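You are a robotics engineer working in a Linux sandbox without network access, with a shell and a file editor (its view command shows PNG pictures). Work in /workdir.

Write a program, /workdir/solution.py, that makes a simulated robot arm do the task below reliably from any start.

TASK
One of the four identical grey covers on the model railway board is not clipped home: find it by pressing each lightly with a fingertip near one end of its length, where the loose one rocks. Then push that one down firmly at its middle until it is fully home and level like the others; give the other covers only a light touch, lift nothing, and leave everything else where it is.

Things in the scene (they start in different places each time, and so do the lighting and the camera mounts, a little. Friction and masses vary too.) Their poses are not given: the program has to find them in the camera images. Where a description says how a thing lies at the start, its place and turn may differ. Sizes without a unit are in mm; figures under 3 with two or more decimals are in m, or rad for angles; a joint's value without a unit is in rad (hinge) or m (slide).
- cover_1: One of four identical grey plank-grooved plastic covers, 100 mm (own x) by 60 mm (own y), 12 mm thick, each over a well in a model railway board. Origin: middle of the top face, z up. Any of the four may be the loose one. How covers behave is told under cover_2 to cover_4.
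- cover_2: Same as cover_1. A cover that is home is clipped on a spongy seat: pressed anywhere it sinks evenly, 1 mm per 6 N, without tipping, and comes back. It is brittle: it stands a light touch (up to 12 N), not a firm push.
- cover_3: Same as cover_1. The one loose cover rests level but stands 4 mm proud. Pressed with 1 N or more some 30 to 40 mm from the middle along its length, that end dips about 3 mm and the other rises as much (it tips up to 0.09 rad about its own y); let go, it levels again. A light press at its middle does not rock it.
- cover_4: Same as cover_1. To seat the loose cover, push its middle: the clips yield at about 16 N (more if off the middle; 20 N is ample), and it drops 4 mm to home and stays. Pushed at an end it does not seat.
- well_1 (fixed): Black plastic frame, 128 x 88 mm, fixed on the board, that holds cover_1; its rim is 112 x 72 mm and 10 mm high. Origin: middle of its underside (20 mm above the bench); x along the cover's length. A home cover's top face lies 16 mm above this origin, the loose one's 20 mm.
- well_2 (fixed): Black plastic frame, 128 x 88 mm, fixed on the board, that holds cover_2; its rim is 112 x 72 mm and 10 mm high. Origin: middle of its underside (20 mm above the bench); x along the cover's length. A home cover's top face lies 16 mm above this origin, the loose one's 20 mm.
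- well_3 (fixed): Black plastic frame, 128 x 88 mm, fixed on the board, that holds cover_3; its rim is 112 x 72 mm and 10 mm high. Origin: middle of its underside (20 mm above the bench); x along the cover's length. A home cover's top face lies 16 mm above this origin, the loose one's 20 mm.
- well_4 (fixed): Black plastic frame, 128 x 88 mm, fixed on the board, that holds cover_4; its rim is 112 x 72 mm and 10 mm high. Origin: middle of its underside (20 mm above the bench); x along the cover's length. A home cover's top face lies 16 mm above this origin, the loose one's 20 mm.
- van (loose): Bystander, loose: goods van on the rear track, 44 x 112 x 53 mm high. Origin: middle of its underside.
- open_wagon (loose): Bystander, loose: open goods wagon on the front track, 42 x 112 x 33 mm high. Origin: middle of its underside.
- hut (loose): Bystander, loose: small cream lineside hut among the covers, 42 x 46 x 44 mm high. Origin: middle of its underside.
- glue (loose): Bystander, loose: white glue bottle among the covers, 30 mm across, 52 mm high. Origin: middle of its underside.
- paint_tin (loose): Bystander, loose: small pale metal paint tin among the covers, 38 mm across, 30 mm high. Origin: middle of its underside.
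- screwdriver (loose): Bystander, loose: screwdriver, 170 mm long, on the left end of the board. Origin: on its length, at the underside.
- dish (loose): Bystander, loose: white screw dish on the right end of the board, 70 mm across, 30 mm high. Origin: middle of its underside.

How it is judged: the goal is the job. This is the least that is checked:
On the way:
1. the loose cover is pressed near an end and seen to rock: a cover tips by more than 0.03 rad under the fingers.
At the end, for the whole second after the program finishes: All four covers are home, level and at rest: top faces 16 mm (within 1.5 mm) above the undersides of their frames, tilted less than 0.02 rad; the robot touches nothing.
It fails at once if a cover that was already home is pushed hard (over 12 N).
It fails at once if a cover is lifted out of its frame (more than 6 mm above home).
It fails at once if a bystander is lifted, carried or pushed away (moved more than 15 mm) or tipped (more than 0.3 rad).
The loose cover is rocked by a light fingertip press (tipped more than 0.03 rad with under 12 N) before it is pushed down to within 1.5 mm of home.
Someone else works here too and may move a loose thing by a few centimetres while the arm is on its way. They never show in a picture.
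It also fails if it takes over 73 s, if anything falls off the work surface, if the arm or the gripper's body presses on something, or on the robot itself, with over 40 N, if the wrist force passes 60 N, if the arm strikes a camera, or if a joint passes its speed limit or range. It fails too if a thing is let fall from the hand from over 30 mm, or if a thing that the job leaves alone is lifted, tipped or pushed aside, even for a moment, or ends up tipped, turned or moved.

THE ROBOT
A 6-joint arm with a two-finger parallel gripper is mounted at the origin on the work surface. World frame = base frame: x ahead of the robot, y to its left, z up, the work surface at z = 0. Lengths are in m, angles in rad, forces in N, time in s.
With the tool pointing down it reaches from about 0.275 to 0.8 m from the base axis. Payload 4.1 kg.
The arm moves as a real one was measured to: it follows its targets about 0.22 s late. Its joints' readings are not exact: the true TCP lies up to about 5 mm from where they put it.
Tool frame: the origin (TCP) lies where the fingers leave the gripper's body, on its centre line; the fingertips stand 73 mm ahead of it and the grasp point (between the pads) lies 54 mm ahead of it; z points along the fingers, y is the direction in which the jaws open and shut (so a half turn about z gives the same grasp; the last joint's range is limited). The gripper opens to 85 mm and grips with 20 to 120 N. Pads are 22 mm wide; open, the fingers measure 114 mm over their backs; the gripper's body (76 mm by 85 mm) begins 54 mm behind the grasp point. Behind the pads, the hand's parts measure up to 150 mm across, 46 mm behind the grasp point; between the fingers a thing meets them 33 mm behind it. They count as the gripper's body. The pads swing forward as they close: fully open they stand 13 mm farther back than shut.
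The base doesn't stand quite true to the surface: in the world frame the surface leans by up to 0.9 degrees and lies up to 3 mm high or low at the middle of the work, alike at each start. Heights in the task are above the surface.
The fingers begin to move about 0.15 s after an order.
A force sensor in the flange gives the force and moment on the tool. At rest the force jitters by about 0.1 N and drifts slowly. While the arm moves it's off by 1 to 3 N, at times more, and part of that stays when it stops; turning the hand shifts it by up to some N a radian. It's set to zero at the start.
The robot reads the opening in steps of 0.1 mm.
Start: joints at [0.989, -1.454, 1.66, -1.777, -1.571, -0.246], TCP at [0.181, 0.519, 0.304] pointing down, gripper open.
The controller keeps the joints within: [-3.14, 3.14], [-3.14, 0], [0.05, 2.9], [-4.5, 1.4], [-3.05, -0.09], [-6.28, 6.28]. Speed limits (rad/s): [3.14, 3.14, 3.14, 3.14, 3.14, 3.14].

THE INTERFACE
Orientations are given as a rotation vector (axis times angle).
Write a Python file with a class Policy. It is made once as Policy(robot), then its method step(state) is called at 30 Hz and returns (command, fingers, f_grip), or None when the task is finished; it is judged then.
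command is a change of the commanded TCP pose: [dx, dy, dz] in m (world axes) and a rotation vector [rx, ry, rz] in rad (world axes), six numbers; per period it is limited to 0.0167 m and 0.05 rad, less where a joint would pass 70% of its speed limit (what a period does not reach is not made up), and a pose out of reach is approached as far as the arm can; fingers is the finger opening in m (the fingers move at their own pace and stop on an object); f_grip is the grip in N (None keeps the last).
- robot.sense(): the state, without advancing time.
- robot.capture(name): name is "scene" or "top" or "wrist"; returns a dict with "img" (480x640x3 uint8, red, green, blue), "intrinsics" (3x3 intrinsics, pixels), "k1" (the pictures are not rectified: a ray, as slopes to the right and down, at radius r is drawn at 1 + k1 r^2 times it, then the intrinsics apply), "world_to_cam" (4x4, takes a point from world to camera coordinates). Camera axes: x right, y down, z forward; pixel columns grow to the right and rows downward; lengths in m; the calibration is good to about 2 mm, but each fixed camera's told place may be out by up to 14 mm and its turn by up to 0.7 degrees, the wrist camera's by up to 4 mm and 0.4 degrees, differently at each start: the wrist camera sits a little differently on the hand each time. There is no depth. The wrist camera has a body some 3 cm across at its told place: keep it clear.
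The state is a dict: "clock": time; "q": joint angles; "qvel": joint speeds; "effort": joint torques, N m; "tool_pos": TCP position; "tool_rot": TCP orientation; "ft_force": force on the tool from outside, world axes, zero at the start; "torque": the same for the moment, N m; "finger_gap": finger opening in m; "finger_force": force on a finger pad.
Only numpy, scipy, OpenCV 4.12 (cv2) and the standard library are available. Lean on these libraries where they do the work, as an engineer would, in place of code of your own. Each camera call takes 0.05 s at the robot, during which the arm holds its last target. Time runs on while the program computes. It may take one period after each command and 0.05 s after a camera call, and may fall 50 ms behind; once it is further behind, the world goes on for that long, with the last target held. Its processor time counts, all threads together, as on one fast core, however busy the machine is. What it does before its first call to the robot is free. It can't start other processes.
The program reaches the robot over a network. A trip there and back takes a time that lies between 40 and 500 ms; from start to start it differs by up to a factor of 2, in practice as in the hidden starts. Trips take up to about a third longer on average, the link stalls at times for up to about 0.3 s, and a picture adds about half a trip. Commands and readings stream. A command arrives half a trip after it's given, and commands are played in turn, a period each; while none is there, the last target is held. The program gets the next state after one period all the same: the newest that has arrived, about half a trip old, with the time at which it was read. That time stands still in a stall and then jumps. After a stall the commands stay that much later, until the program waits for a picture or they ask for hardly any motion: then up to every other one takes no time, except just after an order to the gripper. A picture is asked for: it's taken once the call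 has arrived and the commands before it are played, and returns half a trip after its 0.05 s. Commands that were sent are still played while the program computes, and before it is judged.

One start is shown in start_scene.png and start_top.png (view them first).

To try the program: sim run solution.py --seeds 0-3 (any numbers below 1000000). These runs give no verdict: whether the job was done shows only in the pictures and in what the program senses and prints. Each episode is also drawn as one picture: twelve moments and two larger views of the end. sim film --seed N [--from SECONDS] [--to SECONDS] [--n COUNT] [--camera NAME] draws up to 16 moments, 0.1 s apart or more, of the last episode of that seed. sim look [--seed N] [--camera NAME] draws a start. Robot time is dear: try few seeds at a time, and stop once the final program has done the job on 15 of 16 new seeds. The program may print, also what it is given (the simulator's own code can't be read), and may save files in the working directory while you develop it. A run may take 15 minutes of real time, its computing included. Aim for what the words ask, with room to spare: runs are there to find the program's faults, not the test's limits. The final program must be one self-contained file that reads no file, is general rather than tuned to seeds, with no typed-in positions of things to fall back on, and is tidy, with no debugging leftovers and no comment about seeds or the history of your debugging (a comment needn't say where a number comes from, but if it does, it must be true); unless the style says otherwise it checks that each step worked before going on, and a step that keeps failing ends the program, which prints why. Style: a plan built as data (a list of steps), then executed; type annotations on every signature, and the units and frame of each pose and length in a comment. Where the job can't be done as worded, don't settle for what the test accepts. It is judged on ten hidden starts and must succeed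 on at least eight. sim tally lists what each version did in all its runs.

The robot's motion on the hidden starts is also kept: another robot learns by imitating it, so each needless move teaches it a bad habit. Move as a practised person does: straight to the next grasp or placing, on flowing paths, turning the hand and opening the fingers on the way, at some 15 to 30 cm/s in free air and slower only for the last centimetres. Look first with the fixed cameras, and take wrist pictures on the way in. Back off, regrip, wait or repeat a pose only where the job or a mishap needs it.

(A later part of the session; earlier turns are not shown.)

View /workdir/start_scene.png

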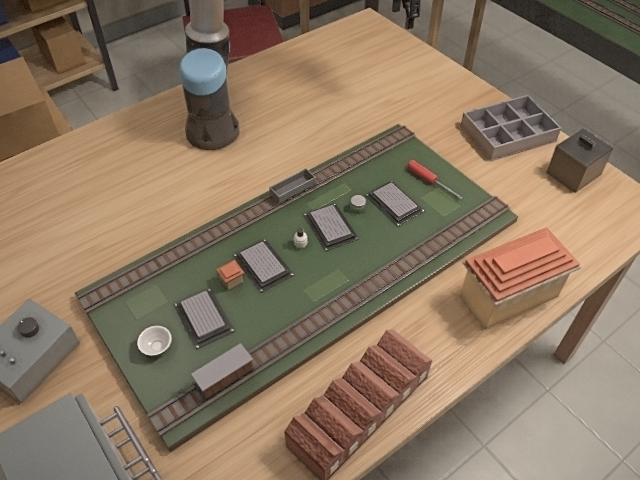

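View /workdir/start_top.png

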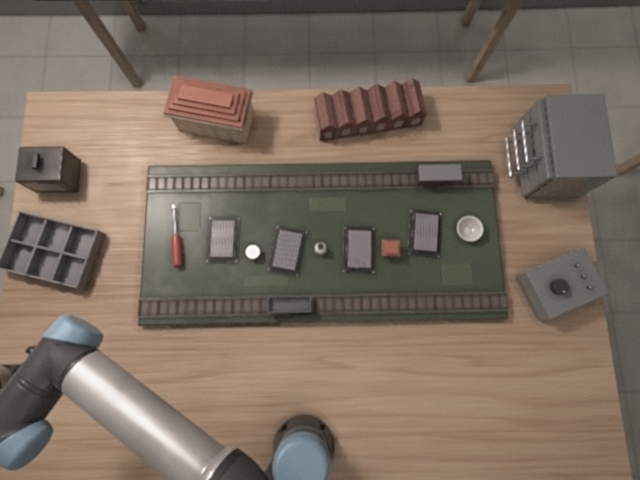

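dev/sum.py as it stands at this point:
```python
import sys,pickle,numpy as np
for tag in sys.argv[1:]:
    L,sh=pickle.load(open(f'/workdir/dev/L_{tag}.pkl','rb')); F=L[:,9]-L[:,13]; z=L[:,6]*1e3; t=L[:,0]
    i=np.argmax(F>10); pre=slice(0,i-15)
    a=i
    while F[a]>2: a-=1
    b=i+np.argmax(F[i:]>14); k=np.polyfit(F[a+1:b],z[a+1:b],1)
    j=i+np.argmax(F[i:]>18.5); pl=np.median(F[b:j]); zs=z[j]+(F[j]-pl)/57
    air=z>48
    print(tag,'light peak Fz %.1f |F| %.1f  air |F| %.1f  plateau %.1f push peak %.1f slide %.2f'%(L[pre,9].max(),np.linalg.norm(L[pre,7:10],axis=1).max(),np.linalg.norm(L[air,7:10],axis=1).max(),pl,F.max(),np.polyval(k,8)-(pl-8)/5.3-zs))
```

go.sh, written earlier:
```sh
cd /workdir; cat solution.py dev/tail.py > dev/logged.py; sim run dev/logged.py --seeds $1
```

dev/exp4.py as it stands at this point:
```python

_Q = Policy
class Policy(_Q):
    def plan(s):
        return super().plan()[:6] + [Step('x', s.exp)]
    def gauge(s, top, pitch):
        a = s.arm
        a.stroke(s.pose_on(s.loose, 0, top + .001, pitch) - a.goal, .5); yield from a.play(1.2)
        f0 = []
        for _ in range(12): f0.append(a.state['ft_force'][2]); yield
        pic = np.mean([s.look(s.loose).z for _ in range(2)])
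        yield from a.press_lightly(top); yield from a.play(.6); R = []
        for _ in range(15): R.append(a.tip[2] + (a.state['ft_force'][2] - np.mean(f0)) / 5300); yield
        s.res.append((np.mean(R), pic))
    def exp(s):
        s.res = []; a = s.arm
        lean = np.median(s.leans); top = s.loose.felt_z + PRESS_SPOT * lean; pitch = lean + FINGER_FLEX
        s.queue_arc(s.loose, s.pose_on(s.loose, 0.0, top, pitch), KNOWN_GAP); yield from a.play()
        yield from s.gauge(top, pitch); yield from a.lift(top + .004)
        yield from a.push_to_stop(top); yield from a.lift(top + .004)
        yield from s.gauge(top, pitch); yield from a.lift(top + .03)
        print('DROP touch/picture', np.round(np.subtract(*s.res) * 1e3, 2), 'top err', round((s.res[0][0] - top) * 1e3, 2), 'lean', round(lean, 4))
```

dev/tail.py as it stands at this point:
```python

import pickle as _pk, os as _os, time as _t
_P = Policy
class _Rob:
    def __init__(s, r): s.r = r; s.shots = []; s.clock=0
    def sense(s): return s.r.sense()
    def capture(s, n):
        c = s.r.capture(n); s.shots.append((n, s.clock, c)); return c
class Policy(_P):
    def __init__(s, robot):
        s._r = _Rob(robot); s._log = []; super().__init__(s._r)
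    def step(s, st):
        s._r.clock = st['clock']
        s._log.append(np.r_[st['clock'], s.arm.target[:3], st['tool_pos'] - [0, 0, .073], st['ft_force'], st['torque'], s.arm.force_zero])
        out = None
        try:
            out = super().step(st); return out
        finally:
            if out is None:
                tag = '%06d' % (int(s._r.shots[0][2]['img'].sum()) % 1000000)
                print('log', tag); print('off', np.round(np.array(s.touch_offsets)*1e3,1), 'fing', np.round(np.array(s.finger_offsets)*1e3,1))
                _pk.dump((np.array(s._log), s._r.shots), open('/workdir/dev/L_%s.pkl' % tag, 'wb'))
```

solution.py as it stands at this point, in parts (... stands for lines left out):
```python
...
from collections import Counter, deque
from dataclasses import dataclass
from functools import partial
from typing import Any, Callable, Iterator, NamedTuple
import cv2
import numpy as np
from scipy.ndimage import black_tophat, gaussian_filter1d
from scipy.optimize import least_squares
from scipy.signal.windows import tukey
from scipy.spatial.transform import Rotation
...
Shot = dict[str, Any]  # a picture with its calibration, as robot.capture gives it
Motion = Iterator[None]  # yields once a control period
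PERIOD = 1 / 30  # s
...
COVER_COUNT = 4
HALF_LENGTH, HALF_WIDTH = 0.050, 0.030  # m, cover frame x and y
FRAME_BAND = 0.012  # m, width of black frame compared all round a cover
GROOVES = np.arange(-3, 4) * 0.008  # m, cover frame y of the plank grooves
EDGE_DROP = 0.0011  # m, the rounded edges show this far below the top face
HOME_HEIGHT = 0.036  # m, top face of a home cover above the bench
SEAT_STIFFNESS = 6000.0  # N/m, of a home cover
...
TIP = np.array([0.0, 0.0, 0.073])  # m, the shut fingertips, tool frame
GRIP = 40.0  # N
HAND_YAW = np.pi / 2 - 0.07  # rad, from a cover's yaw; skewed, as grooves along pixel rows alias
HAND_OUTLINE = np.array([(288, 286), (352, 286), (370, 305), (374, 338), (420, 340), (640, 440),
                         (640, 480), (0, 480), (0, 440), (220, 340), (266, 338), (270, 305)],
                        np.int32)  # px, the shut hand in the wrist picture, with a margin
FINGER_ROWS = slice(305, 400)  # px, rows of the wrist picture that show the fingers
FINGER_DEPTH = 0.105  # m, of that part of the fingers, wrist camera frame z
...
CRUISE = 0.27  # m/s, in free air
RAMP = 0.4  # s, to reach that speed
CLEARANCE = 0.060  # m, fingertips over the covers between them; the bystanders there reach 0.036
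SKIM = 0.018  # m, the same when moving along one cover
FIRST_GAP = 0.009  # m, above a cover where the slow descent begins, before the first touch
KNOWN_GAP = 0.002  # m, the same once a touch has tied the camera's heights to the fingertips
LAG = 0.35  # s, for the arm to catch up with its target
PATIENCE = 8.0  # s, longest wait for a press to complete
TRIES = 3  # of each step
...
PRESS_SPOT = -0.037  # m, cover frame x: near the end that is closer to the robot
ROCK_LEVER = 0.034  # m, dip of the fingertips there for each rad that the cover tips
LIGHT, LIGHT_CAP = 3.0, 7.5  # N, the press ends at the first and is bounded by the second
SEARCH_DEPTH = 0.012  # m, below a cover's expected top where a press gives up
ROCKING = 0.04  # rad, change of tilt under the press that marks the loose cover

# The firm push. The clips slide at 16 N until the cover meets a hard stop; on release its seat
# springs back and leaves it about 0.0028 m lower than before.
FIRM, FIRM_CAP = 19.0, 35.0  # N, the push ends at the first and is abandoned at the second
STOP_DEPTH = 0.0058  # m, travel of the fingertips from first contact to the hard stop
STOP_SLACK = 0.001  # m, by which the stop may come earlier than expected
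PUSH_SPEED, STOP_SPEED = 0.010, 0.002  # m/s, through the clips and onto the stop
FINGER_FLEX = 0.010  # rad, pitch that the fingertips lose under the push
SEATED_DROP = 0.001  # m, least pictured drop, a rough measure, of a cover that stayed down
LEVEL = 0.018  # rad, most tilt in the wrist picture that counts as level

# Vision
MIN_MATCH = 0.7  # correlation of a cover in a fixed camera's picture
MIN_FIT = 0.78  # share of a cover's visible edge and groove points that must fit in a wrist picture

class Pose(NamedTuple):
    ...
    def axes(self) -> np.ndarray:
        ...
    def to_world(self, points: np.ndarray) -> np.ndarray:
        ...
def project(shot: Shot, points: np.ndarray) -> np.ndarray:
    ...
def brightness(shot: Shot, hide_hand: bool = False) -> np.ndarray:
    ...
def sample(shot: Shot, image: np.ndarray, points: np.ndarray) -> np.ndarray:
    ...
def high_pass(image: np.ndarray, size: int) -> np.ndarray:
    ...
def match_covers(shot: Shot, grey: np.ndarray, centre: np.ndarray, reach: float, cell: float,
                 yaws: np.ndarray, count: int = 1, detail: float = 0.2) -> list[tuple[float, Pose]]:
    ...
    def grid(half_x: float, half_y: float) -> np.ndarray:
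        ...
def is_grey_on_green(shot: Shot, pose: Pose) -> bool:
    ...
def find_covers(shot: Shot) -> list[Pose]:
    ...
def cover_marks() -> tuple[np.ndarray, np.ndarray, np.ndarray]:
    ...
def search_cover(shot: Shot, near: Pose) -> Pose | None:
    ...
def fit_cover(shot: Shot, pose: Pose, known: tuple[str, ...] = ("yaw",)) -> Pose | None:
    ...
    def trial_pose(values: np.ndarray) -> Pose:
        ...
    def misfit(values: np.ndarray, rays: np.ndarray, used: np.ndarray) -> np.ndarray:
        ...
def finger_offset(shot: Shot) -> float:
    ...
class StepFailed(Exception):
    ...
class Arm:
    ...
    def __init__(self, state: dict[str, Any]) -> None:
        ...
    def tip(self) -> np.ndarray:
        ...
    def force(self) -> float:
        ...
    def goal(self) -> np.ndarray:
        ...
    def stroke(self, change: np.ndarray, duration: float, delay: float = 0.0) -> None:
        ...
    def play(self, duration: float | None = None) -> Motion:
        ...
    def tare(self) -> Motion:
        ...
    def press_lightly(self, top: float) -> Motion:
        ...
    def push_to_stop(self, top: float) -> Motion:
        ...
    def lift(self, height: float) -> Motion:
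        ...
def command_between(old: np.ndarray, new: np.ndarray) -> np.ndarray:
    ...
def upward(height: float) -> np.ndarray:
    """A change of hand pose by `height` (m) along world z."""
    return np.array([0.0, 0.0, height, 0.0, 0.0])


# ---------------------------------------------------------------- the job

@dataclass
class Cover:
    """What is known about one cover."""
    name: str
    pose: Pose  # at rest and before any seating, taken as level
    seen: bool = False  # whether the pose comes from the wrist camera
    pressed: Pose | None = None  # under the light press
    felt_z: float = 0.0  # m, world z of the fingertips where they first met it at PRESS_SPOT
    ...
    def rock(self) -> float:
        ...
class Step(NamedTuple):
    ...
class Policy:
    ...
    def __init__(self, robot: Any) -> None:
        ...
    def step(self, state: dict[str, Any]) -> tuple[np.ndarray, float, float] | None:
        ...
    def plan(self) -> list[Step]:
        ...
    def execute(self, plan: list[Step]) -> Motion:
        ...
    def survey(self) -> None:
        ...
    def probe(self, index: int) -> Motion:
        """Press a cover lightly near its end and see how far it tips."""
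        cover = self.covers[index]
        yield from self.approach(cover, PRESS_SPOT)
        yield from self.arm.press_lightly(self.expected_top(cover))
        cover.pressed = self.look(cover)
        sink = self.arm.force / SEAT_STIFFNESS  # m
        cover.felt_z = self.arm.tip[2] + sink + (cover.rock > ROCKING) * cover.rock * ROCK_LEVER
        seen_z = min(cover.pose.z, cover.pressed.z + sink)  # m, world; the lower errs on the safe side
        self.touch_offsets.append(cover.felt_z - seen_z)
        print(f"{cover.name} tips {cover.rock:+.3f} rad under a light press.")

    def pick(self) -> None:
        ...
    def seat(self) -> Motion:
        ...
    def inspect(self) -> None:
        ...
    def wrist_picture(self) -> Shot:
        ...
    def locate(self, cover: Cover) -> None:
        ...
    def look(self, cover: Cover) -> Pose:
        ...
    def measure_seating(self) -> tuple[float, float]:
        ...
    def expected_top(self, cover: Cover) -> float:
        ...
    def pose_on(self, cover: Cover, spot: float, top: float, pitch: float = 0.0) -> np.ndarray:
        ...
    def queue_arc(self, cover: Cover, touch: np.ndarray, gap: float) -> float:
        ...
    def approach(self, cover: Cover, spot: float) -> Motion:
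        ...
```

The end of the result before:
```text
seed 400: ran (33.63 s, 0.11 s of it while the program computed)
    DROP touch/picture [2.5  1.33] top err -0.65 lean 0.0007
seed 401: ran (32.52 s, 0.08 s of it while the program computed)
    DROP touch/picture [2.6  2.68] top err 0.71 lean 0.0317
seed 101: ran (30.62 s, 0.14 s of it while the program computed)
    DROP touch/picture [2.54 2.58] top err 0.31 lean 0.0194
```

```bash
cd /workdir; cat > dev/t19.py <<'E'
import sys,pickle,numpy as np,glob
np.set_printoptions(precision=2,suppress=True,linewidth=200)
rows=[];A=[];B=[];Q=[]
fs=[f for f in sorted(glob.glob('dev/L_*')) if f[6:12] not in '427492 577880 535332 696538']
for n,f in enumerate(fs):
    L,sh=pickle.load(open(f,'rb')); _,u=np.unique(L[:,0],return_index=True); full=L; L=L[u]; F=L[:,9]-L[:,13]; z=L[:,6]*1e3; t=L[:,0]
    i=np.argmax(F>10); a=i
    while F[a]>2: a-=1
    b=i+np.argmax(F[i:]>14); k=np.polyfit(F[a+1:b],z[a+1:b],1)
    j=i+np.argmax(F[i:]>18.5); p=j+np.argmax(F[j:j+10]); pl=np.median(F[b+1:j-1]); zs=z[p]+(F[p]-pl)/57
    zy=np.polyval(k,8)-(pl-8)/5.3
    f0=L[a-8:a-2,7:13].mean(0); d=L[b+1:j-1,7:13].mean(0)-f0
    felt=[]
    for c in range(4):
        q=np.flatnonzero(full[:,0]==sh[2+2*c][1])[-1]; felt.append(np.r_[full[q,4:6],full[q,6]*1e3+(full[q,9]-full[q,13])/5.3])
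    felt=np.array(felt); lo=np.argmin(np.linalg.norm(felt[:,:2]-L[p,4:6],axis=1))
    ok=len(sh)<16 and np.all(np.diff(felt[:,1])<-.1)
    if ok:
        for c in range(4):
            if c!=lo: A.append(np.r_[felt[c,:2],np.eye(len(fs))[n]]); B.append(felt[c,2])
    rows.append([zy-zs,pl,-1/k[0],L[p,4],L[p,5],d[0],d[1],(d[4]+.264*d[0])/d[2]*1e3,(d[3]-.264*d[1])/d[2]*1e3,F[p],lo]); Q.append((f[6:12],n,ok,L[p,4:6],np.polyval(k,8)+8/5.3,zs,felt[lo]))
c=np.linalg.lstsq(np.array(A),np.array(B),rcond=None)[0]; print('plane',c[:2],np.std(np.array(A)@c-B))
R=np.array([r+[q[4]-c[:2]@q[3]-c[2+q[1]],q[5]-c[:2]@q[3]-c[2+q[1]],q[6][2]-c[:2]@q[6][:2]-c[2+q[1]]] for r,q in zip(rows,Q) if q[2]]); names=[q[0] for q in Q if q[2]]
print('slide plateau k x y Fx Fy dx dy peak idx proud stop endpress')
for i in np.argsort(R[:,0]): print(names[i],R[i])
print('mean',R.mean(0));print('sd',R.std(0));print('corr',np.corrcoef(R.T)[0])
E
python3 dev/t19.py
```

```text
plane [-18.69   7.89] 0.18526844516081656
slide plateau k x y Fx Fy dx dy peak idx proud stop endpress
749086 [ 2.44 15.7   5.57  0.56 -0.03 -7.42  1.52 16.19  7.89 24.48  2.    4.07 -1.33  1.33]
906980 [ 2.49 16.02  5.4   0.55  0.28 -7.65 -2.59 11.84  1.42 23.27  0.    3.48 -2.03  0.68]
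788585 [ 2.49 15.78  5.3   0.57 -0.05 -7.73  1.76 10.66  9.4  22.52  2.    4.09 -1.37  1.53]
933330 [ 2.5  16.04  5.17  0.52  0.05 -7.58  0.63 11.65  3.   23.77  1.    4.1  -1.42  1.26]
663502 [ 2.55 16.23  5.39  0.44 -0.14 -6.13  3.97 13.71  5.27 28.3   2.    4.36 -1.26  1.43]
241880 [ 2.55 15.98  5.31  0.54  0.06 -8.24  0.79  3.86  0.48 23.18  1.    4.21 -1.36  1.29]
854731 [ 2.56 15.82  5.33  0.49 -0.24 -6.23  4.39 13.91 10.49 24.14  3.    3.96 -1.59  1.04]
144417 [ 2.57 16.02  5.66  0.46 -0.04 -7.36  3.06  3.9  -7.77 25.9   2.    4.46 -1.14  1.66]
860634 [ 2.63 15.55  5.39  0.47 -0.17 -6.39  3.89 11.84  9.87 24.53  2.    4.21 -1.36  1.44]
129079 [ 2.65 16.1   5.31  0.45  0.24 -7.31 -2.21  8.66 -2.33 24.18  0.    3.81 -1.89  0.84]
873650 [ 2.66 15.44  5.31  0.57  0.32 -8.15 -2.74  0.47 -3.29 21.2   0.    3.55 -2.02  0.74]
233692 [ 2.66 15.69  5.    0.52  0.25 -7.78 -2.11  8.12 -2.15 22.96  0.    3.76 -1.86  0.88]
848065 [ 2.67 16.02  5.34  0.58 -0.22 -7.47  3.88  6.36  7.12 22.81  3.    4.26 -1.44  1.4 ]
214899 [ 2.7  16.19  5.31  0.53  0.06 -7.73  0.73 10.97 -0.96 23.87  1.    4.43 -1.32  1.37]
507878 [ 2.72 16.38  5.23  0.58  0.27 -7.75 -2.36 12.57 -1.78 22.4   0.    3.87 -1.94  0.68]
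222408 [ 2.73 16.1   5.2   0.57  0.1  -7.34 -0.04 21.1  -0.31 27.31  1.    4.26 -1.51  1.17]
279728 [ 2.74 15.63  5.03  0.57 -0.33 -6.63  5.24 18.02  7.21 22.91  3.    3.73 -1.95  0.83]
442131 [ 2.74 15.27  5.34  0.51  0.21 -7.52 -1.27 12.65 -7.43 23.84  0.    3.87 -1.74  0.95]
314302 [ 2.75 15.48  5.12  0.51 -0.12 -6.98  3.05 12.17  7.93 25.61  2.    4.26 -1.4   1.41]
354018 [ 2.75 15.94  5.31  0.59  0.23 -8.43 -2.13  4.29  5.71 22.69  0.    3.99 -1.77  1.06]
522415 [ 2.76 16.09  5.21  0.53 -0.07 -7.28  2.   12.09 13.41 25.03  2.    4.51 -1.29  1.5 ]
708947 [ 2.78 15.06  5.38  0.49  0.2  -7.78 -2.6   7.12 20.22 25.87  0.    3.96 -1.66  1.15]
545295 [ 2.79 15.79  5.36  0.55  0.22 -7.41 -1.67 19.22  1.06 23.09  0.    4.11 -1.66  1.12]
702560 [ 2.8  16.03  5.35  0.45 -0.31 -5.88  5.57  7.73  7.07 23.62  3.    3.95 -1.88  0.99]
808897 [ 2.8  15.81  5.58  0.53  0.04 -7.82  1.06  9.21 -0.54 23.43  1.    4.51 -1.28  1.51]
910243 [ 2.81 15.64  5.22  0.57  0.23 -7.82 -1.62 13.62 -4.78 23.05  0.    4.06 -1.69  1.14]
162787 [ 2.82 15.83  5.23  0.54 -0.32 -6.17  5.55 18.38  1.44 20.16  3.    3.86 -1.95  0.94]
353821 [ 2.82 16.06  5.28  0.61  0.27 -8.07 -2.58  7.18  2.71 20.09  0.    3.98 -1.88  0.98]
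206789 [ 2.83 15.31  5.46  0.58 -0.3  -7.38  4.99  5.43  5.04 23.03  3.    3.95 -1.78  1.05]
052332 [ 2.84 16.01  5.26  0.61 -0.28 -7.47  4.63 10.45  6.38 21.91  3.    4.13 -1.73  1.17]
641446 [ 2.86 15.29  5.55  0.45  0.23 -7.22 -2.1  12.41 -0.49 25.76  0.    3.97 -1.78  0.98]
435534 [ 2.89 16.01  5.08  0.44 -0.24 -6.27  5.25  6.01  3.12 26.77  3.    4.42 -1.49  1.33]
mean [ 2.7  15.82  5.31  0.53  0.01 -7.33  1.12 10.68  3.26 23.8   1.34  4.07 -1.62  1.15]
sd [0.12 0.31 0.15 0.05 0.21 0.65 2.94 4.75 5.98 1.83 1.21 0.26 0.26 0.26]
corr [ 1.   -0.22 -0.19  0.06 -0.08  0.09  0.05 -0.01 -0.03 -0.12  0.02  0.09 -0.33 -0.18]
```

```bash
cd /workdir; cat >> dev/t19.py <<'E'
print('--- quadratic surface')
A=np.array(A); ex=lambda p:np.c_[p[:,0],p[:,1],p[:,1]**2,p[:,0]**2,p[:,0]*p[:,1]]
A2=np.c_[ex(A),A[:,2:]]; c=np.linalg.lstsq(A2,np.array(B),rcond=None)[0]; print(c[:5],np.std(A2@c-B))
h=lambda p,n:(ex(p[None])@c[:5])[0]+c[5+n]
X=np.array([[r[0],q[4]-h(q[3],q[1]),q[5]-h(q[3],q[1]),q[6][2]-h(q[6][:2],q[1]),q[4]-h(q[3],q[1])-r[0],r[10]] for r,q in zip(rows,Q) if q[2]])
print('slide proud stop endpress final idx'); print(X[np.argsort(X[:,0])]); print(X.mean(0),X.std(0)); print(np.corrcoef(X.T))
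E
python3 dev/t19.py | sed -n '/quadratic/,$p'
```

```text
--- quadratic surface
[-20.55   7.47  -5.22   2.54   0.29] 0.05484771665153851
slide proud stop endpress final idx
[[ 2.44  3.73 -1.67  1.03  1.3   2.  ]
 [ 2.49  3.8  -1.71  1.02  1.31  0.  ]
 [ 2.49  3.73 -1.74  1.2   1.24  2.  ]
 [ 2.5   3.89 -1.64  1.08  1.39  1.  ]
 [ 2.55  4.14 -1.47  1.23  1.59  2.  ]
 [ 2.55  3.99 -1.58  1.09  1.43  1.  ]
 [ 2.56  3.94 -1.61  1.03  1.37  3.  ]
 [ 2.57  4.15 -1.45  1.36  1.58  2.  ]
 [ 2.63  4.05 -1.52  1.3   1.42  2.  ]
 [ 2.65  4.02 -1.67  1.08  1.37  0.  ]
 [ 2.66  4.01 -1.56  1.21  1.35  0.  ]
 [ 2.66  3.99 -1.63  1.14  1.33  0.  ]
 [ 2.67  4.16 -1.54  1.34  1.48  3.  ]
 [ 2.7   4.19 -1.56  1.15  1.49  1.  ]
 [ 2.72  4.16 -1.65  1.02  1.44  0.  ]
 [ 2.73  4.04 -1.73  1.    1.31  1.  ]
 [ 2.74  4.08 -1.6   1.24  1.35  3.  ]
 [ 2.74  3.96 -1.66  1.08  1.22  0.  ]
 [ 2.75  4.03 -1.64  1.2   1.28  2.  ]
 [ 2.75  4.09 -1.67  1.19  1.34  0.  ]
 [ 2.76  4.19 -1.61  1.2   1.43  2.  ]
 [ 2.78  4.04 -1.59  1.27  1.25  0.  ]
 [ 2.79  4.22 -1.55  1.25  1.43  0.  ]
 [ 2.8   4.2  -1.63  1.23  1.4   3.  ]
 [ 2.8   4.22 -1.57  1.26  1.41  1.  ]
 [ 2.81  4.18 -1.58  1.31  1.37  0.  ]
 [ 2.82  4.15 -1.66  1.29  1.33  3.  ]
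 [ 2.82  4.22 -1.63  1.26  1.4   0.  ]
 [ 2.83  4.15 -1.57  1.29  1.32  3.  ]
 [ 2.84  4.25 -1.61  1.35  1.41  3.  ]
 [ 2.86  4.16 -1.58  1.21  1.31  0.  ]
 [ 2.89  4.38 -1.53  1.31  1.49  3.  ]]
[ 2.7   4.08 -1.61  1.19  1.38  1.34] [0.12 0.15 0.07 0.11 0.09 1.21]
[[ 1.    0.81  0.14  0.51 -0.04  0.02]
 [ 0.81  1.    0.55  0.63  0.56  0.16]
 [ 0.14  0.55  1.    0.62  0.74  0.22]
 [ 0.51  0.63  0.62  1.    0.35  0.36]
 [-0.04  0.56  0.74  0.35  1.    0.25]
 [ 0.02  0.16  0.22  0.36  0.25  1.  ]]
```

```bash
cd /workdir; python3 - <<'E'
e=open('dev/exp4.py').read()
e=e.replace("yield from a.push_to_stop(top); yield from a.lift(top + .004)","""t0 = s.res[0][0]
        for _ in range(3): a.target = a.target + upward((t0 - .0092 - (top + .004)) / 3); yield
        for _ in range(7): yield
        a.target = a.target + upward(.006); yield
        yield from a.lift(top + .004)""")
open('dev/exp5.py','w').write(e)
E
cat solution.py dev/exp5.py dev/tail.py > dev/logged.py; sim run dev/logged.py --seeds 101 | grep -E "^seed.*ran|peaks|DROP|Could|Error|log"; python3 - <<'E'
import pickle,numpy as np
np.set_printoptions(precision=2,suppress=True)
L=pickle.load(open('/workdir/dev/L_788585.pkl','rb'))[0]; i=L[:,9].argmax()
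print(np.c_[L[i-12:i+5,0],L[i-12:i+5,[3,6]]*1e3,L[i-12:i+5,9]])
E
mv dev/L_788585.pkl dev/X_788585.pkl
```

```text
seed 101: ran (29.62 s, 0.14 s of it while the program computed)
  peaks (forces smoothed over 0.04 s; joint_speed as a share of its limit): {'wrist_N': 40.33, 'joint_speed': 0.19}
    DROP touch/picture [2.56 2.59] top err 0.31 lean 0.0194
    log 788585
[[22.18 35.16 39.33 -0.08]
 [22.21 30.86 39.37 -0.03]
 [22.23 26.57 39.37  0.19]
 [22.27 26.57 39.2   0.69]
 [22.31 26.57 38.54  1.2 ]
 [22.34 26.57 37.22  0.8 ]
 [22.38 26.57 35.43  1.79]
 [22.41 26.57 33.75 10.38]
 [22.43 26.57 32.76 15.58]
 [22.48 26.57 31.38 16.54]
 [22.5  32.57 30.67 16.71]
 [22.54 32.6  29.89 35.84]
 [22.57 32.73 29.81 41.61]
 [22.6  32.99 29.88 39.3 ]
 [22.63 33.42 30.13 23.94]
 [22.68 34.02 30.46 14.78]
 [22.7  34.75 30.77 13.07]]
```

```bash
cd /workdir; python3 - <<'E'
s=open('solution.py').read()
def rep(a,b):
    global s
    assert a in s,a
    s=s.replace(a,b)
rep("STOP_SLACK = 0.001 ","STOP_SLACK = 0.0015 ")
rep("# springs back and leaves it about 0.0028 m lower than before.","# springs back and leaves it about 0.0027 m lower than before, which is as far as it goes.")
open('solution.py','w').write(s)
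E
md5sum solution.py; bash dev/go.sh 500-507 > dev/outA.txt; grep -E "ran|stopped|Could|Giving|looks|Done|Error|off \[" dev/outA.txt | cut -c1-110;  python3 dev/sum.py $(awk '/^    log/{print $2}' dev/outA.txt)
```

```text
4e5ba3e6574aaebc346c0117f80fd333  solution.py
seed 500: ran (21.74 s, 0.13 s of it while the program computed)
    cover 2 looks 2.1 mm lower and -0.001 rad off level.
    Done.
    off [4.5 5.3 4.3 4.8] fing [1.2 1.1 1.1 1.1 1.2 1.2 1.2 1.2 1.1]
seed 501: ran (23.02 s, 0.08 s of it while the program computed)
    cover 2 looks 2.3 mm lower and +0.003 rad off level.
    Done.
    off [-0.4  0.2  0.1  1.1] fing [0.1 0.1 0.1 0.1 0.1 0.1 0.1 0.1 0.1]
seed 502: ran (22.7 s, 0.18 s of it while the program computed)
    cover 3 looks 1.6 mm lower and +0.001 rad off level.
    Done.
    off [3.9 3.9 4.3 3.6] fing [-0.4 -0.3 -0.4 -0.4 -0.4 -0.4 -0.4 -0.4 -0.4]
seed 503: ran (21.38 s, 0.09 s of it while the program computed)
    cover 2 looks 1.7 mm lower and +0.001 rad off level.
    Done.
    off [2.7 2.8 2.4 2.9] fing [2.7 1.9 2.3 2.3 2.3 2.3 2.3 2.4 2.3]
seed 504: ran (23.09 s, 0.08 s of it while the program computed)
    cover 3 looks 1.3 mm lower and +0.001 rad off level.
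    Done.
    off [2.3 2.  2.2 1.8] fing [-2.6 -2.6 -2.6 -2.5 -2.6 -2.6 -2.6 -2.7 -2.6]
seed 505: ran (22.71 s, 0.09 s of it while the program computed)
    cover 3 looks 2.0 mm lower and +0.002 rad off level.
    Done.
    off [1.9 1.7 2.3 1.3] fing [2.6 2.6 2.6 2.6 2.6 2.6 2.6 2.6 2.6]
seed 506: ran (22.25 s, 0.12 s of it while the program computed)
    cover 4 looks 2.4 mm lower and -0.001 rad off level.
    Done.
    off [-0.4 -0.9 -1.1 -0.8] fing [-1.5 -1.7 -1.4 -1.4 -1.5 -1.5 -1.5 -1.5 -1.5]
seed 507: ran (22.59 s, 0.16 s of it while the program computed)
    cover 2 looks 1.5 mm lower and +0.002 rad off level.
    Done.
    off [2.3 1.5 1.7 1.3] fing [0.8 0.8 0.9 0.8 0.9 0.8 0.8 0.9 0.8]
778883 light peak Fz 5.4 |F| 6.5  air |F| 3.6  plateau 16.5 push peak 24.7 slide 2.57
056836 light peak Fz 5.9 |F| 6.5  air |F| 3.2  plateau 16.2 push peak 21.3 slide 2.74
924624 light peak Fz 6.0 |F| 6.8  air |F| 3.1  plateau 16.0 push peak 25.8 slide 2.44
516665 light peak Fz 5.7 |F| 6.2  air |F| 2.4  plateau 15.6 push peak 27.2 slide 2.50
817110 light peak Fz 5.9 |F| 6.7  air |F| 2.9  plateau 15.3 push peak 23.6 slide 2.81
183116 light peak Fz 5.2 |F| 6.0  air |F| 3.2  plateau 16.1 push peak 24.4 slide 2.87
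807487 light peak Fz 6.1 |F| 6.4  air |F| 2.5  plateau 15.6 push peak 25.3 slide 2.68
972200 light peak Fz 5.6 |F| 6.5  air |F| 2.8  plateau 15.9 push peak 24.1 slide 2.88
```

```bash
cd /workdir; python3 - <<'E'
s=open('solution.py').read()
def rep(a,b):
    global s
    assert a in s,a
    s=s.replace(a,b)
rep('''        cover.pressed = self.look(cover)
        sink = self.arm.force / SEAT_STIFFNESS  # m
''','''        pressed = self.look(cover)
        sink = self.arm.force / SEAT_STIFFNESS  # m, of the spongy seat
        cover.pressed = pressed._replace(z=pressed.z + sink)
''')
rep("cover.pressed.z + sink)  # m","cover.pressed.z)  # m")
rep("# under the light press\n    felt_z","# under the light press, with the seat's give taken out\n    felt_z")
rep("SEATED_DROP = 0.001 ","SEATED_DROP = 0.0012 ")
open('solution.py','w').write(s)
E
md5sum solution.py; bash dev/go.sh 600-607 > dev/outB.txt; grep -E "ran|stopped|Could|Giving|looks|Done|Error" dev/outB.txt | cut -c1-110;  python3 dev/sum.py $(awk '/^    log/{print $2}' dev/outB.txt); sim run solution.py --seeds 608-615 > dev/outC.txt; grep -vE "printed" dev/outC.txt | grep -vE "tips [-+]0.00" | cut -c1-130
```

```text
9a83138618d6c1024443f9401cf24083  solution.py
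seed 600: ran (21.5 s, 0.08 s of it while the program computed)
    cover 3 looks 2.5 mm lower and +0.002 rad off level.
    Done.
seed 601: ran (22.59 s, 0.12 s of it while the program computed)
    cover 2 looks 2.4 mm lower and +0.001 rad off level.
    Done.
seed 602: ran (23.33 s, 0.17 s of it while the program computed)
    cover 2 looks 2.8 mm lower and +0.002 rad off level.
    Done.
seed 603: ran (22.74 s, 0.18 s of it while the program computed)
    cover 2 looks 2.5 mm lower and +0.002 rad off level.
    Done.
seed 604: ran (22.74 s, 0.12 s of it while the program computed)
    cover 2 looks 2.9 mm lower and +0.000 rad off level.
    Done.
seed 605: ran (22.66 s, 0.11 s of it while the program computed)
    cover 2 looks 2.3 mm lower and -0.001 rad off level.
    Done.
seed 606: ran (23.97 s, 0.1 s of it while the program computed)
    cover 3 looks 2.7 mm lower and +0.008 rad off level.
    Done.
seed 607: ran (21.07 s, 0.13 s of it while the program computed)
    cover 4 looks 2.4 mm lower and +0.001 rad off level.
    Done.
728669 light peak Fz 5.4 |F| 5.7  air |F| 2.9  plateau 15.8 push peak 25.2 slide 2.55
474478 light peak Fz 5.3 |F| 5.5  air |F| 3.6  plateau 15.6 push peak 23.8 slide 2.57
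242758 light peak Fz 5.8 |F| 6.3  air |F| 2.6  plateau 15.3 push peak 25.1 slide 2.62
140594 light peak Fz 6.1 |F| 6.5  air |F| 3.1  plateau 15.8 push peak 26.7 slide 2.56
015614 light peak Fz 5.1 |F| 5.7  air |F| 2.6  plateau 16.0 push peak 25.1 slide 2.82
310222 light peak Fz 5.3 |F| 5.8  air |F| 2.7  plateau 15.6 push peak 24.6 slide 2.73
225272 light peak Fz 5.7 |F| 6.4  air |F| 2.7  plateau 15.7 push peak 24.7 slide 2.90
387991 light peak Fz 5.9 |F| 6.5  air |F| 3.0  plateau 15.8 push peak 23.0 slide 2.56
seed 608: ran (23.44 s, 0.12 s of it while the program computed)
  peaks (forces smoothed over 0.04 s; joint_speed as a share of its limit): {'wrist_N': 27.29, 'joint_speed': 0.36}
    cover 1 tips +0.087 rad under a light press.
    cover 1 looks 2.5 mm lower and +0.004 rad off level.
    Done.
seed 609: ran (22.69 s, 0.11 s of it while the program computed)
  peaks (forces smoothed over 0.04 s; joint_speed as a share of its limit): {'wrist_N': 27.28, 'joint_speed': 0.27}
    cover 1 tips +0.084 rad under a light press.
    cover 1 looks 2.2 mm lower and +0.002 rad off level.
    Done.
seed 610: ran (22.03 s, 0.17 s of it while the program computed)
  peaks (forces smoothed over 0.04 s; joint_speed as a share of its limit): {'wrist_N': 24.79, 'joint_speed': 0.23}
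    cover 3 tips +0.085 rad under a light press.
    cover 3 looks 2.3 mm lower and -0.000 rad off level.
    Done.
seed 611: ran (22.27 s, 0.09 s of it while the program computed)
  peaks (forces smoothed over 0.04 s; joint_speed as a share of its limit): {'wrist_N': 26.37, 'joint_speed': 0.24}
    cover 3 tips +0.084 rad under a light press.
    cover 3 looks 3.0 mm lower and -0.000 rad off level.
    Done.
seed 612: ran (22.1 s, 0.23 s of it while the program computed)
  peaks (forces smoothed over 0.04 s; joint_speed as a share of its limit): {'wrist_N': 27.85, 'joint_speed': 0.18}
    cover 2 tips +0.082 rad under a light press.
    cover 2 looks 2.6 mm lower and +0.001 rad off level.
    Done.
seed 613: ran (22.94 s, 0.26 s of it while the program computed)
  peaks (forces smoothed over 0.04 s; joint_speed as a share of its limit): {'wrist_N': 24.49, 'joint_speed': 0.22}
    cover 2 tips +0.089 rad under a light press.
    cover 2 looks 2.5 mm lower and +0.002 rad off level.
    Done.
seed 614: ran (22.47 s, 0.07 s of it while the program computed)
  peaks (forces smoothed over 0.04 s; joint_speed as a share of its limit): {'wrist_N': 25.34, 'joint_speed': 0.22}
    cover 2 tips +0.085 rad under a light press.
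    cover 2 looks 2.1 mm lower and +0.001 rad off level.
    Done.
seed 615: ran (21.95 s, 0.12 s of it while the program computed)
  peaks (forces smoothed over 0.04 s; joint_speed as a share of its limit): {'wrist_N': 25.55, 'joint_speed': 0.24}
    cover 3 tips +0.083 rad under a light press.
    cover 3 looks 2.7 mm lower and +0.002 rad off level.
    Done.
seed 608 drawn, picture: /workdir/pics/film_83_608.png
seed 609 drawn, picture: /workdir/pics/film_83_609.png
seed 610 drawn, picture: /workdir/pics/film_83_610.png
seed 611 drawn, picture: /workdir/pics/film_83_611.png
seed 612 drawn, picture: /workdir/pics/film_83_612.png
seed 613 drawn, picture: /workdir/pics/film_83_613.png
seed 614 drawn, picture: /workdir/pics/film_83_614.png
seed 615 drawn, picture: /workdir/pics/film_83_615.png
8 run
```

```bash
cd /workdir; python3 dev/t19.py | sed -n '/quadratic/,$p' | tail -9; python3 - <<'E'
import re,subprocess
src=open('dev/t19.py').read()+"\nprint([(n,round(x[4],2)) for n,x in zip(names,X) if n in '728669 474478 242758 140594 015614 310222 225272 387991'])"
open('dev/t20.py','w').write(src)
E
python3 dev/t20.py | tail -1; sim tally | tail -8; python3 -m pyflakes solution.py 2>&1 | head -3; sed -n '1,85p;/^# -.* the job/,$p' solution.py; sim film --seed 612 --from 6 --to 9 --n 12 --camera scene
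```

View /workdir/pics/film_83_612.png

```text
 [ 2.89  4.37 -1.54  1.33  1.48  3.  ]
 [ 2.9   4.35 -1.5   1.32  1.45  2.  ]]
[ 2.69  4.1  -1.58  1.19  1.4   1.4 ] [0.13 0.15 0.06 0.1  0.08 1.08]
[[ 1.    0.83 -0.    0.49 -0.11  0.02]
 [ 0.83  1.    0.39  0.63  0.46  0.1 ]
 [-0.    0.39  1.    0.58  0.7   0.17]
 [ 0.49  0.63  0.58  1.    0.35  0.27]
 [-0.11  0.46  0.7   0.35  1.    0.16]
 [ 0.02  0.1   0.17  0.27  0.16  1.  ]]
[('015614', np.float64(1.39)), ('140594', np.float64(1.48)), ('225272', np.float64(1.45)), ('242758', np.float64(1.34)), ('310222', np.float64(1.4)), ('387991', np.float64(1.43)), ('474478', np.float64(1.3)), ('728669', np.float64(1.35))]
version 12, dev/logged.py: 8 runs, on seeds 300-307; peak wrist force 30 N, highest fall 0 mm, largest shift of a thing to be left alone 0 mm
version 13, dev/logged.py: 8 runs, on seeds 400-407; peak wrist force 29 N, highest fall 0 mm, largest shift of a thing to be left alone 0 mm
version 14, dev/logged.py: 2 runs, on seeds 301,400; peak wrist force 30 N, highest fall 0 mm, largest shift of a thing to be left alone 0 mm
version 15, dev/logged.py: 3 runs, on seeds 101,400-401; peak wrist force 28 N, highest fall 0 mm, largest shift of a thing to be left alone 0 mm
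version 16, dev/logged.py: 1 runs, on seeds 101; peak wrist force 40 N, highest fall 0 mm, largest shift of a thing to be left alone 0 mm
version 17, dev/logged.py: 8 runs, on seeds 500-507; peak wrist force 29 N, highest fall 0 mm, largest shift of a thing to be left alone 0 mm
version 18, dev/logged.py: 8 runs, on seeds 600-607; peak wrist force 28 N, highest fall 0 mm, largest shift of a thing to be left alone 0 mm
version 19, solution.py as it stands: 8 runs, on seeds 608-615; peak wrist force 28 N, highest fall 0 mm, largest shift of a thing to be left alone 0 mm
"""Find the loose cover on the model railway board by touch, and push it home.

The top camera finds the four covers. The shut fingers press each lightly near one end; wrist
pictures on the way in and under the press show whether it tips. The one that rocked is then
pushed home at its middle and checked.

Units are m, rad, N and s. Positions are in the world frame unless a comment says otherwise.
The cover frame has its origin in the middle of the top face, x along the length and z up.
"""
from collections import Counter, deque
from dataclasses import dataclass
from functools import partial
from typing import Any, Callable, Iterator, NamedTuple

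import cv2
import numpy as np
from scipy.ndimage import black_tophat, gaussian_filter1d
from scipy.optimize import least_squares
from scipy.signal.windows import tukey
from scipy.spatial.transform import Rotation

cv2.setNumThreads(1)

Shot = dict[str, Any]  # a picture with its calibration, as robot.capture gives it
Motion = Iterator[None]  # yields once a control period

PERIOD = 1 / 30  # s

# Covers
COVER_COUNT = 4
HALF_LENGTH, HALF_WIDTH = 0.050, 0.030  # m, cover frame x and y
FRAME_BAND = 0.012  # m, width of black frame compared all round a cover
GROOVES = np.arange(-3, 4) * 0.008  # m, cover frame y of the plank grooves
EDGE_DROP = 0.0011  # m, the rounded edges show this far below the top face
HOME_HEIGHT = 0.036  # m, top face of a home cover above the bench
SEAT_STIFFNESS = 6000.0  # N/m, of a home cover

# Hand
TIP = np.array([0.0, 0.0, 0.073])  # m, the shut fingertips, tool frame
GRIP = 40.0  # N
HAND_YAW = np.pi / 2 - 0.07  # rad, from a cover's yaw; skewed, as grooves along pixel rows alias
HAND_OUTLINE = np.array([(288, 286), (352, 286), (370, 305), (374, 338), (420, 340), (640, 440),
                         (640, 480), (0, 480), (0, 440), (220, 340), (266, 338), (270, 305)],
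                        np.int32)  # px, the shut hand in the wrist picture, with a margin
FINGER_ROWS = slice(305, 400)  # px, rows of the wrist picture that show the fingers
FINGER_DEPTH = 0.105  # m, of that part of the fingers, wrist camera frame z

# Motion
CRUISE = 0.27  # m/s, in free air
RAMP = 0.4  # s, to reach that speed
CLEARANCE = 0.060  # m, fingertips over the covers between them; the bystanders there reach 0.036
SKIM = 0.018  # m, the same when moving along one cover
FIRST_GAP = 0.009  # m, above a cover where the slow descent begins, before the first touch
KNOWN_GAP = 0.002  # m, the same once a touch has tied the camera's heights to the fingertips
LAG = 0.35  # s, for the arm to catch up with its target
PATIENCE = 8.0  # s, longest wait for a press to complete
TRIES = 3  # of each step

# The light press
PRESS_SPOT = -0.037  # m, cover frame x: near the end that is closer to the robot
ROCK_LEVER = 0.034  # m, dip of the fingertips there for each rad that the cover tips
LIGHT, LIGHT_CAP = 3.0, 7.5  # N, the press ends at the first and is bounded by the second
SEARCH_DEPTH = 0.012  # m, below a cover's expected top where a press gives up
ROCKING = 0.04  # rad, change of tilt under the press that marks the loose cover

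# The firm push. The clips slide at 16 N until the cover meets a hard stop; on release its seat
# springs back and leaves it about 0.0027 m lower than before, which is as far as it goes.
FIRM, FIRM_CAP = 19.0, 35.0  # N, the push ends at the first and is abandoned at the second
STOP_DEPTH = 0.0058  # m, travel of the fingertips from first contact to the hard stop
STOP_SLACK = 0.0015  # m, by which the stop may come earlier than expected
PUSH_SPEED, STOP_SPEED = 0.010, 0.002  # m/s, through the clips and onto the stop
FINGER_FLEX = 0.010  # rad, pitch that the fingertips lose under the push
SEATED_DROP = 0.0012  # m, least pictured drop, a rough measure, of a cover that stayed down
LEVEL = 0.018  # rad, most tilt in the wrist picture that counts as level

# Vision
MIN_MATCH = 0.7  # correlation of a cover in a fixed camera's picture
MIN_FIT = 0.78  # share of a cover's visible edge and groove points that must fit in a wrist picture


class Pose(NamedTuple):
    """A cover's top face: middle (m, world), yaw about world z and tilt about its own y (rad)."""
    x: float
    y: float
    z: float
# ---------------------------------------------------------------- the job

@dataclass
class Cover:
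    """What is known about one cover."""
    name: str
    pose: Pose  # at rest and before any seating, taken as level
    seen: bool = False  # whether the pose comes from the wrist camera
    pressed: Pose | None = None  # under the light press, with the seat's give taken out
    felt_z: float = 0.0  # m, world z of the fingertips where they first met it at PRESS_SPOT

    @property
    def rock(self) -> float:
        """How far (rad) its pressed end tipped down under the light press."""
        return self.pose.tilt - self.pressed.tilt


class Step(NamedTuple):
    """One line of the plan. An action that does not move the arm returns None."""
    name: str
    action: Callable[[], Motion | None]
    redo: tuple["Step", ...] = ()  # done first when this step has to be tried again


class Policy:
    """Runs the plan, one command each period."""

    def __init__(self, robot: Any) -> None:
        self.robot = robot
        self.arm = Arm(robot.sense())
        self.covers: list[Cover] = []
        self.loose: Cover | None = None
        self.pushed = False  # whether the loose cover has had its firm push
        self.finger_offsets: list[float] = []  # m, finger_offset of each wrist picture
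        self.touch_offsets: list[float] = []  # m, world z of each top face as felt, less as seen
        self.leans: list[float] = []  # rad, tilt of each resting cover with the leaning surface
        self.job = self.execute(self.plan())

    def step(self, state: dict[str, Any]) -> tuple[np.ndarray, float, float] | None:
        """The next command, with the fingers shut, or None when the job has ended."""
        self.arm.state = state
        before = self.arm.target
        try:
            next(self.job)
        except StopIteration:
            return None
        return command_between(before, self.arm.target), 0.0, GRIP

    def plan(self) -> list[Step]:
        """The job as a list of steps."""
        presses = [Step(f"press cover {index + 1} near its end", partial(self.probe, index))
                   for index in range(COVER_COUNT)]
        push = Step("push it home", self.seat)
        return [
            Step("find the covers", self.survey),
            *presses,
            Step("pick the cover that rocked", self.pick, redo=tuple(presses)),
            push,
            Step("check that it is down and level", self.inspect, redo=(push,)),
        ]

    def execute(self, plan: list[Step]) -> Motion:
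        """Do the steps in turn. After a failure back off and try again; give up if it persists."""
        todo, failures = deque(plan), Counter()
        while todo:
            step = todo[0]
            try:
                yield from step.action() or ()
                todo.popleft()
            except StepFailed as why:
                failures[step.name] += 1
                print(f"Could not {step.name}: {why}.")
                yield from self.arm.lift(HOME_HEIGHT + CLEARANCE)
                if failures[step.name] == TRIES:
                    print(f"Giving up after {TRIES} tries.")
                    return
                todo.extendleft(reversed(step.redo))
        print("Done.")

    # Steps

    def survey(self) -> None:
        """Find the covers with a fixed camera, and number them from the hand's side."""
        for camera in ("top", "scene"):
            poses = find_covers(self.robot.capture(camera))
            if len(poses) == COVER_COUNT:
                poses.sort(key=lambda pose: np.linalg.norm(pose[:2] - self.arm.target[:2]))
                self.covers = [Cover(f"cover {n}", pose) for n, pose in enumerate(poses, 1)]
                return
        raise StepFailed("neither fixed camera shows all four")

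    def probe(self, index: int) -> Motion:
        """Press a cover lightly near its end and see how far it tips."""
        cover = self.covers[index]
        yield from self.approach(cover, PRESS_SPOT)
        yield from self.arm.press_lightly(self.expected_top(cover))
        pressed = self.look(cover)
        sink = self.arm.force / SEAT_STIFFNESS  # m, of the spongy seat
        cover.pressed = pressed._replace(z=pressed.z + sink)
        cover.felt_z = self.arm.tip[2] + sink + (cover.rock > ROCKING) * cover.rock * ROCK_LEVER
        seen_z = min(cover.pose.z, cover.pressed.z)  # m, world; the lower errs on the safe side
        self.touch_offsets.append(cover.felt_z - seen_z)
        print(f"{cover.name} tips {cover.rock:+.3f} rad under a light press.")

    def pick(self) -> None:
        """Take as loose the one cover that rocked."""
        rocked = [cover for cover in self.covers if cover.rock > ROCKING]
        if len(rocked) != 1:
            raise StepFailed(f"{len(rocked)} of them rocked")
        self.loose = rocked[0]

    def seat(self) -> Motion:
        """Push the loose cover's middle as far as it goes, fingertips flat on it, then lift off."""
        if self.pushed and self.measure_seating()[0] >= SEATED_DROP:
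            return  # it is down already and is not to be pushed again
        lean = np.median(self.leans or [0.0])  # rad, about the cover's y
        top = self.loose.felt_z + PRESS_SPOT * lean  # m, world z of its middle
        self.queue_arc(self.loose, self.pose_on(self.loose, 0.0, top, lean + FINGER_FLEX), KNOWN_GAP)
        yield from self.arm.play()
        self.pushed = True
        yield from self.arm.push_to_stop(top)
        yield from self.arm.lift(top + CLEARANCE)

    def inspect(self) -> None:
        """Check in a wrist picture that the pushed cover stays down and is level."""
        drop, tilt = self.measure_seating()
        verdict = f"{self.loose.name} looks {drop * 1000:.1f} mm lower and {tilt:+.3f} rad off level"
        if drop < SEATED_DROP or abs(tilt) > LEVEL:
            raise StepFailed(verdict)
        print(f"{verdict}.")

    # Seeing

    def wrist_picture(self) -> Shot:
        """A new wrist picture; each also shows where the fingers are."""
        shot = self.robot.capture("wrist")
        self.finger_offsets.append(finger_offset(shot))
        return shot

    def locate(self, cover: Cover) -> None:
        """Place a resting cover by the wrist camera, and shift those not yet seen by as much."""
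        shot = self.wrist_picture()
        pose = search_cover(shot, cover.pose)
        if pose is None:
            raise StepFailed(f"the wrist camera can't find {cover.name}")
        if (leaning := fit_cover(shot, pose, known=())) is not None:
            self.leans.append(leaning.tilt)
        dx, dy, dz = np.subtract(pose[:3], cover.pose[:3])  # m, world
        cover.pose, cover.seen = pose, True
        for other in self.covers:
            if not other.seen:
                x, y, z, yaw, _ = other.pose
                other.pose = Pose(x + dx, y + dy, z + dz, yaw)

    def look(self, cover: Cover) -> Pose:
        """The present pose of a cover that has been located."""
        pose = fit_cover(self.wrist_picture(), cover.pose)
        if pose is None:
            raise StepFailed(f"the wrist camera can't make out {cover.name}")
        return pose

    def measure_seating(self) -> tuple[float, float]:
        """How far the loose cover has dropped (m) since its light press, and its tilt (rad)."""
        pose = self.look(self.loose)
        return self.loose.pressed.z - pose.z, pose.tilt

    # Moving

    def expected_top(self, cover: Cover) -> float:
        """World z (m) at which the fingertips should meet the cover, going by the pictures."""
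        return cover.pose.z + np.median(self.touch_offsets or [0.0])

    def pose_on(self, cover: Cover, spot: float, top: float, pitch: float = 0.0) -> np.ndarray:
        """The hand pose that touches `spot` (m, cover frame x) at `top` (m, world z) and `pitch` (rad).

        The jaws lie along the cover's length, which keeps the hand narrow towards the bystanders.
        """
        offset = np.median(self.finger_offsets or [0.0])  # m, cover frame x
        x, y, _ = cover.pose.to_world(np.array([spot - offset, 0.0]))
        return np.array([x, y, top, cover.pose.yaw + HAND_YAW, pitch])

    def queue_arc(self, cover: Cover, touch: np.ndarray, gap: float) -> float:
        """Queue an arc, clear of the bystanders, that ends `gap` (m) above the hand pose `touch`.

        Returns the time (s) after which only the descent remains.
        """
        arm = self.arm
        over_it = cover.seen and np.linalg.norm(arm.target[:2] - cover.pose[:2]) < HALF_LENGTH
        height, descent = (SKIM, 0.5) if over_it else (CLEARANCE, 0.8)  # m, over the cover; s
        change = touch + upward(height) - arm.goal
        rise = upward(max(change[2], 0.0))
        travel = np.linalg.norm((change - rise)[:3]) / CRUISE + RAMP  # s
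        delay = 0.13 if rise.any() else 0.0  # s, to leave the cover before moving sideways
        arm.stroke(rise, 0.5)
        arm.stroke(change - rise, travel, delay)
        arm.stroke(upward(gap - height), descent, delay + travel - 0.28)
        return delay + travel

    def approach(self, cover: Cover, spot: float) -> Motion:
        """Arc to just above `spot` (m, cover frame x), correcting by a wrist picture on the way in."""
        gap = KNOWN_GAP if self.touch_offsets else FIRST_GAP  # m, over the cover at the end
        arrival = self.queue_arc(cover, self.pose_on(cover, spot, self.expected_top(cover)), gap)
        yield from self.arm.play(arrival + 0.1)  # the hand has slowed by then, so the blur is small
        self.locate(cover)
        goal = self.pose_on(cover, spot, self.expected_top(cover)) + upward(gap)
        self.arm.stroke(goal - self.arm.goal, 0.45)
        yield from self.arm.play()
picture: /workdir/pics/part_1_612.png
```

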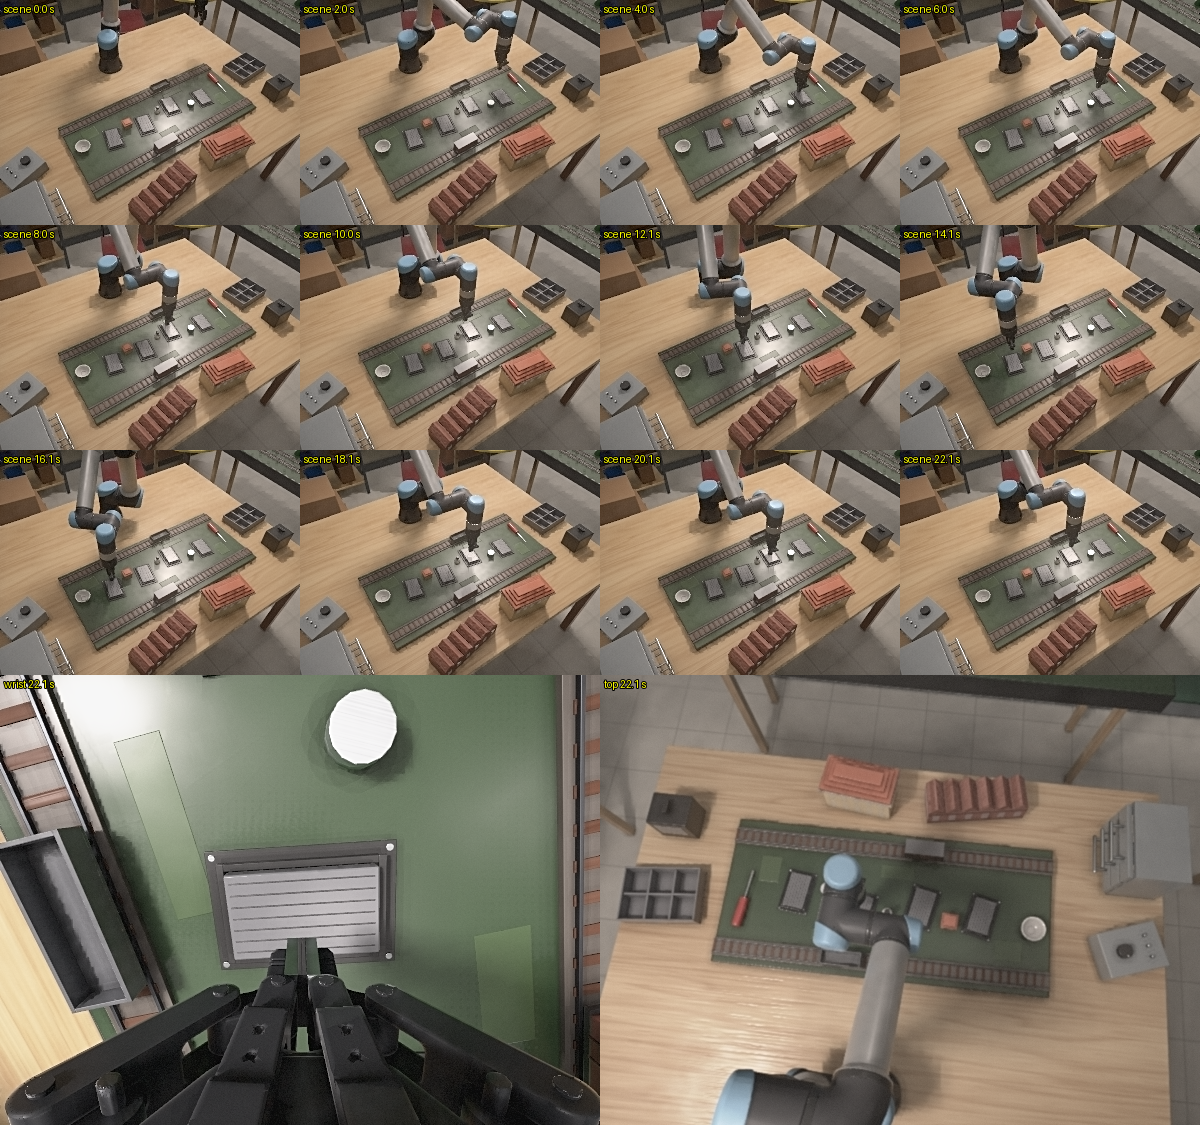

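```bash
cd /workdir; python3 - <<'E'
e=open('dev/exp4.py').read()
e=e.replace("    def plan(s):","""    gap = 0.0
    def step(s, st):
        o = super().step(st)
        return o and (o[0], s.gap, o[2])
    def plan(s):""")
e=e.replace("yield from a.push_to_stop(top); yield from a.lift(top + .004)","""s.gap = .04; yield from a.play(1.0)
        yield from a.press_lightly(top - .003); z0 = a.tip[2] + a.force / 5300
        for _ in range(300):
            a.target = a.target + upward(-.00007); yield
            if a.force > 22: break
        print('DROP spread: gap', a.state['finger_gap'], 'depth', (z0 - a.tip[2]) * 1e3, 'F', a.force)
        yield from a.lift(top + .006); s.gap = 0.0; yield from a.play(1.0)""")
open('dev/exp6.py','w').write(e)
E
cat solution.py dev/exp6.py > dev/logged.py; sim run dev/logged.py --seeds 101 | grep -E "^seed.*(ran|stop)|peaks|DROP|Could|Error"; sim tally | cut -c1-200; md5sum solution.py
```

```text
seed 101: ran (35.55 s, 0.1 s of it while the program computed)
  peaks (forces smoothed over 0.04 s; joint_speed as a share of its limit): {'wrist_N': 28.34, 'joint_speed': 0.19}
    DROP spread: gap 0.04002 depth 5.675618163958986 F 22.079353010229053
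    DROP touch/picture [2.45 2.57] top err 0.11 lean 0.0195
versions 1-8: 21 runs
version 9, dev/logged.py: 4 runs, on seeds 5-8; peak wrist force 29 N, highest fall 0 mm, largest shift of a thing to be left alone 0 mm
version 10, dev/logged.py: 6 runs, on seeds 100-105; peak wrist force 28 N, highest fall 0 mm, largest shift of a thing to be left alone 0 mm
version 11, dev/logged.py: 6 runs, on seeds 100,200-204; peak wrist force 27 N, highest fall 0 mm, largest shift of a thing to be left alone 0 mm
version 12, dev/logged.py: 8 runs, on seeds 300-307; peak wrist force 30 N, highest fall 0 mm, largest shift of a thing to be left alone 0 mm
version 13, dev/logged.py: 8 runs, on seeds 400-407; peak wrist force 29 N, highest fall 0 mm, largest shift of a thing to be left alone 0 mm
version 14, dev/logged.py: 2 runs, on seeds 301,400; peak wrist force 30 N, highest fall 0 mm, largest shift of a thing to be left alone 0 mm
version 15, dev/logged.py: 3 runs, on seeds 101,400-401; peak wrist force 28 N, highest fall 0 mm, largest shift of a thing to be left alone 0 mm
version 16, dev/logged.py: 1 runs, on seeds 101; peak wrist force 40 N, highest fall 0 mm, largest shift of a thing to be left alone 0 mm
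version 17, dev/logged.py: 8 runs, on seeds 500-507; peak wrist force 29 N, highest fall 0 mm, largest shift of a thing to be left alone 0 mm
version 18, dev/logged.py: 8 runs, on seeds 600-607; peak wrist force 28 N, highest fall 0 mm, largest shift of a thing to be left alone 0 mm
version 19, solution.py as it stands: 8 runs, on seeds 608-615; peak wrist force 28 N, highest fall 0 mm, largest shift of a thing to be left alone 0 mm
version 20, dev/logged.py: 1 runs, on seeds 101; peak wrist force 28 N, highest fall 0 mm, largest shift of a thing to be left alone 0 mm
9a83138618d6c1024443f9401cf24083  solution.py
```

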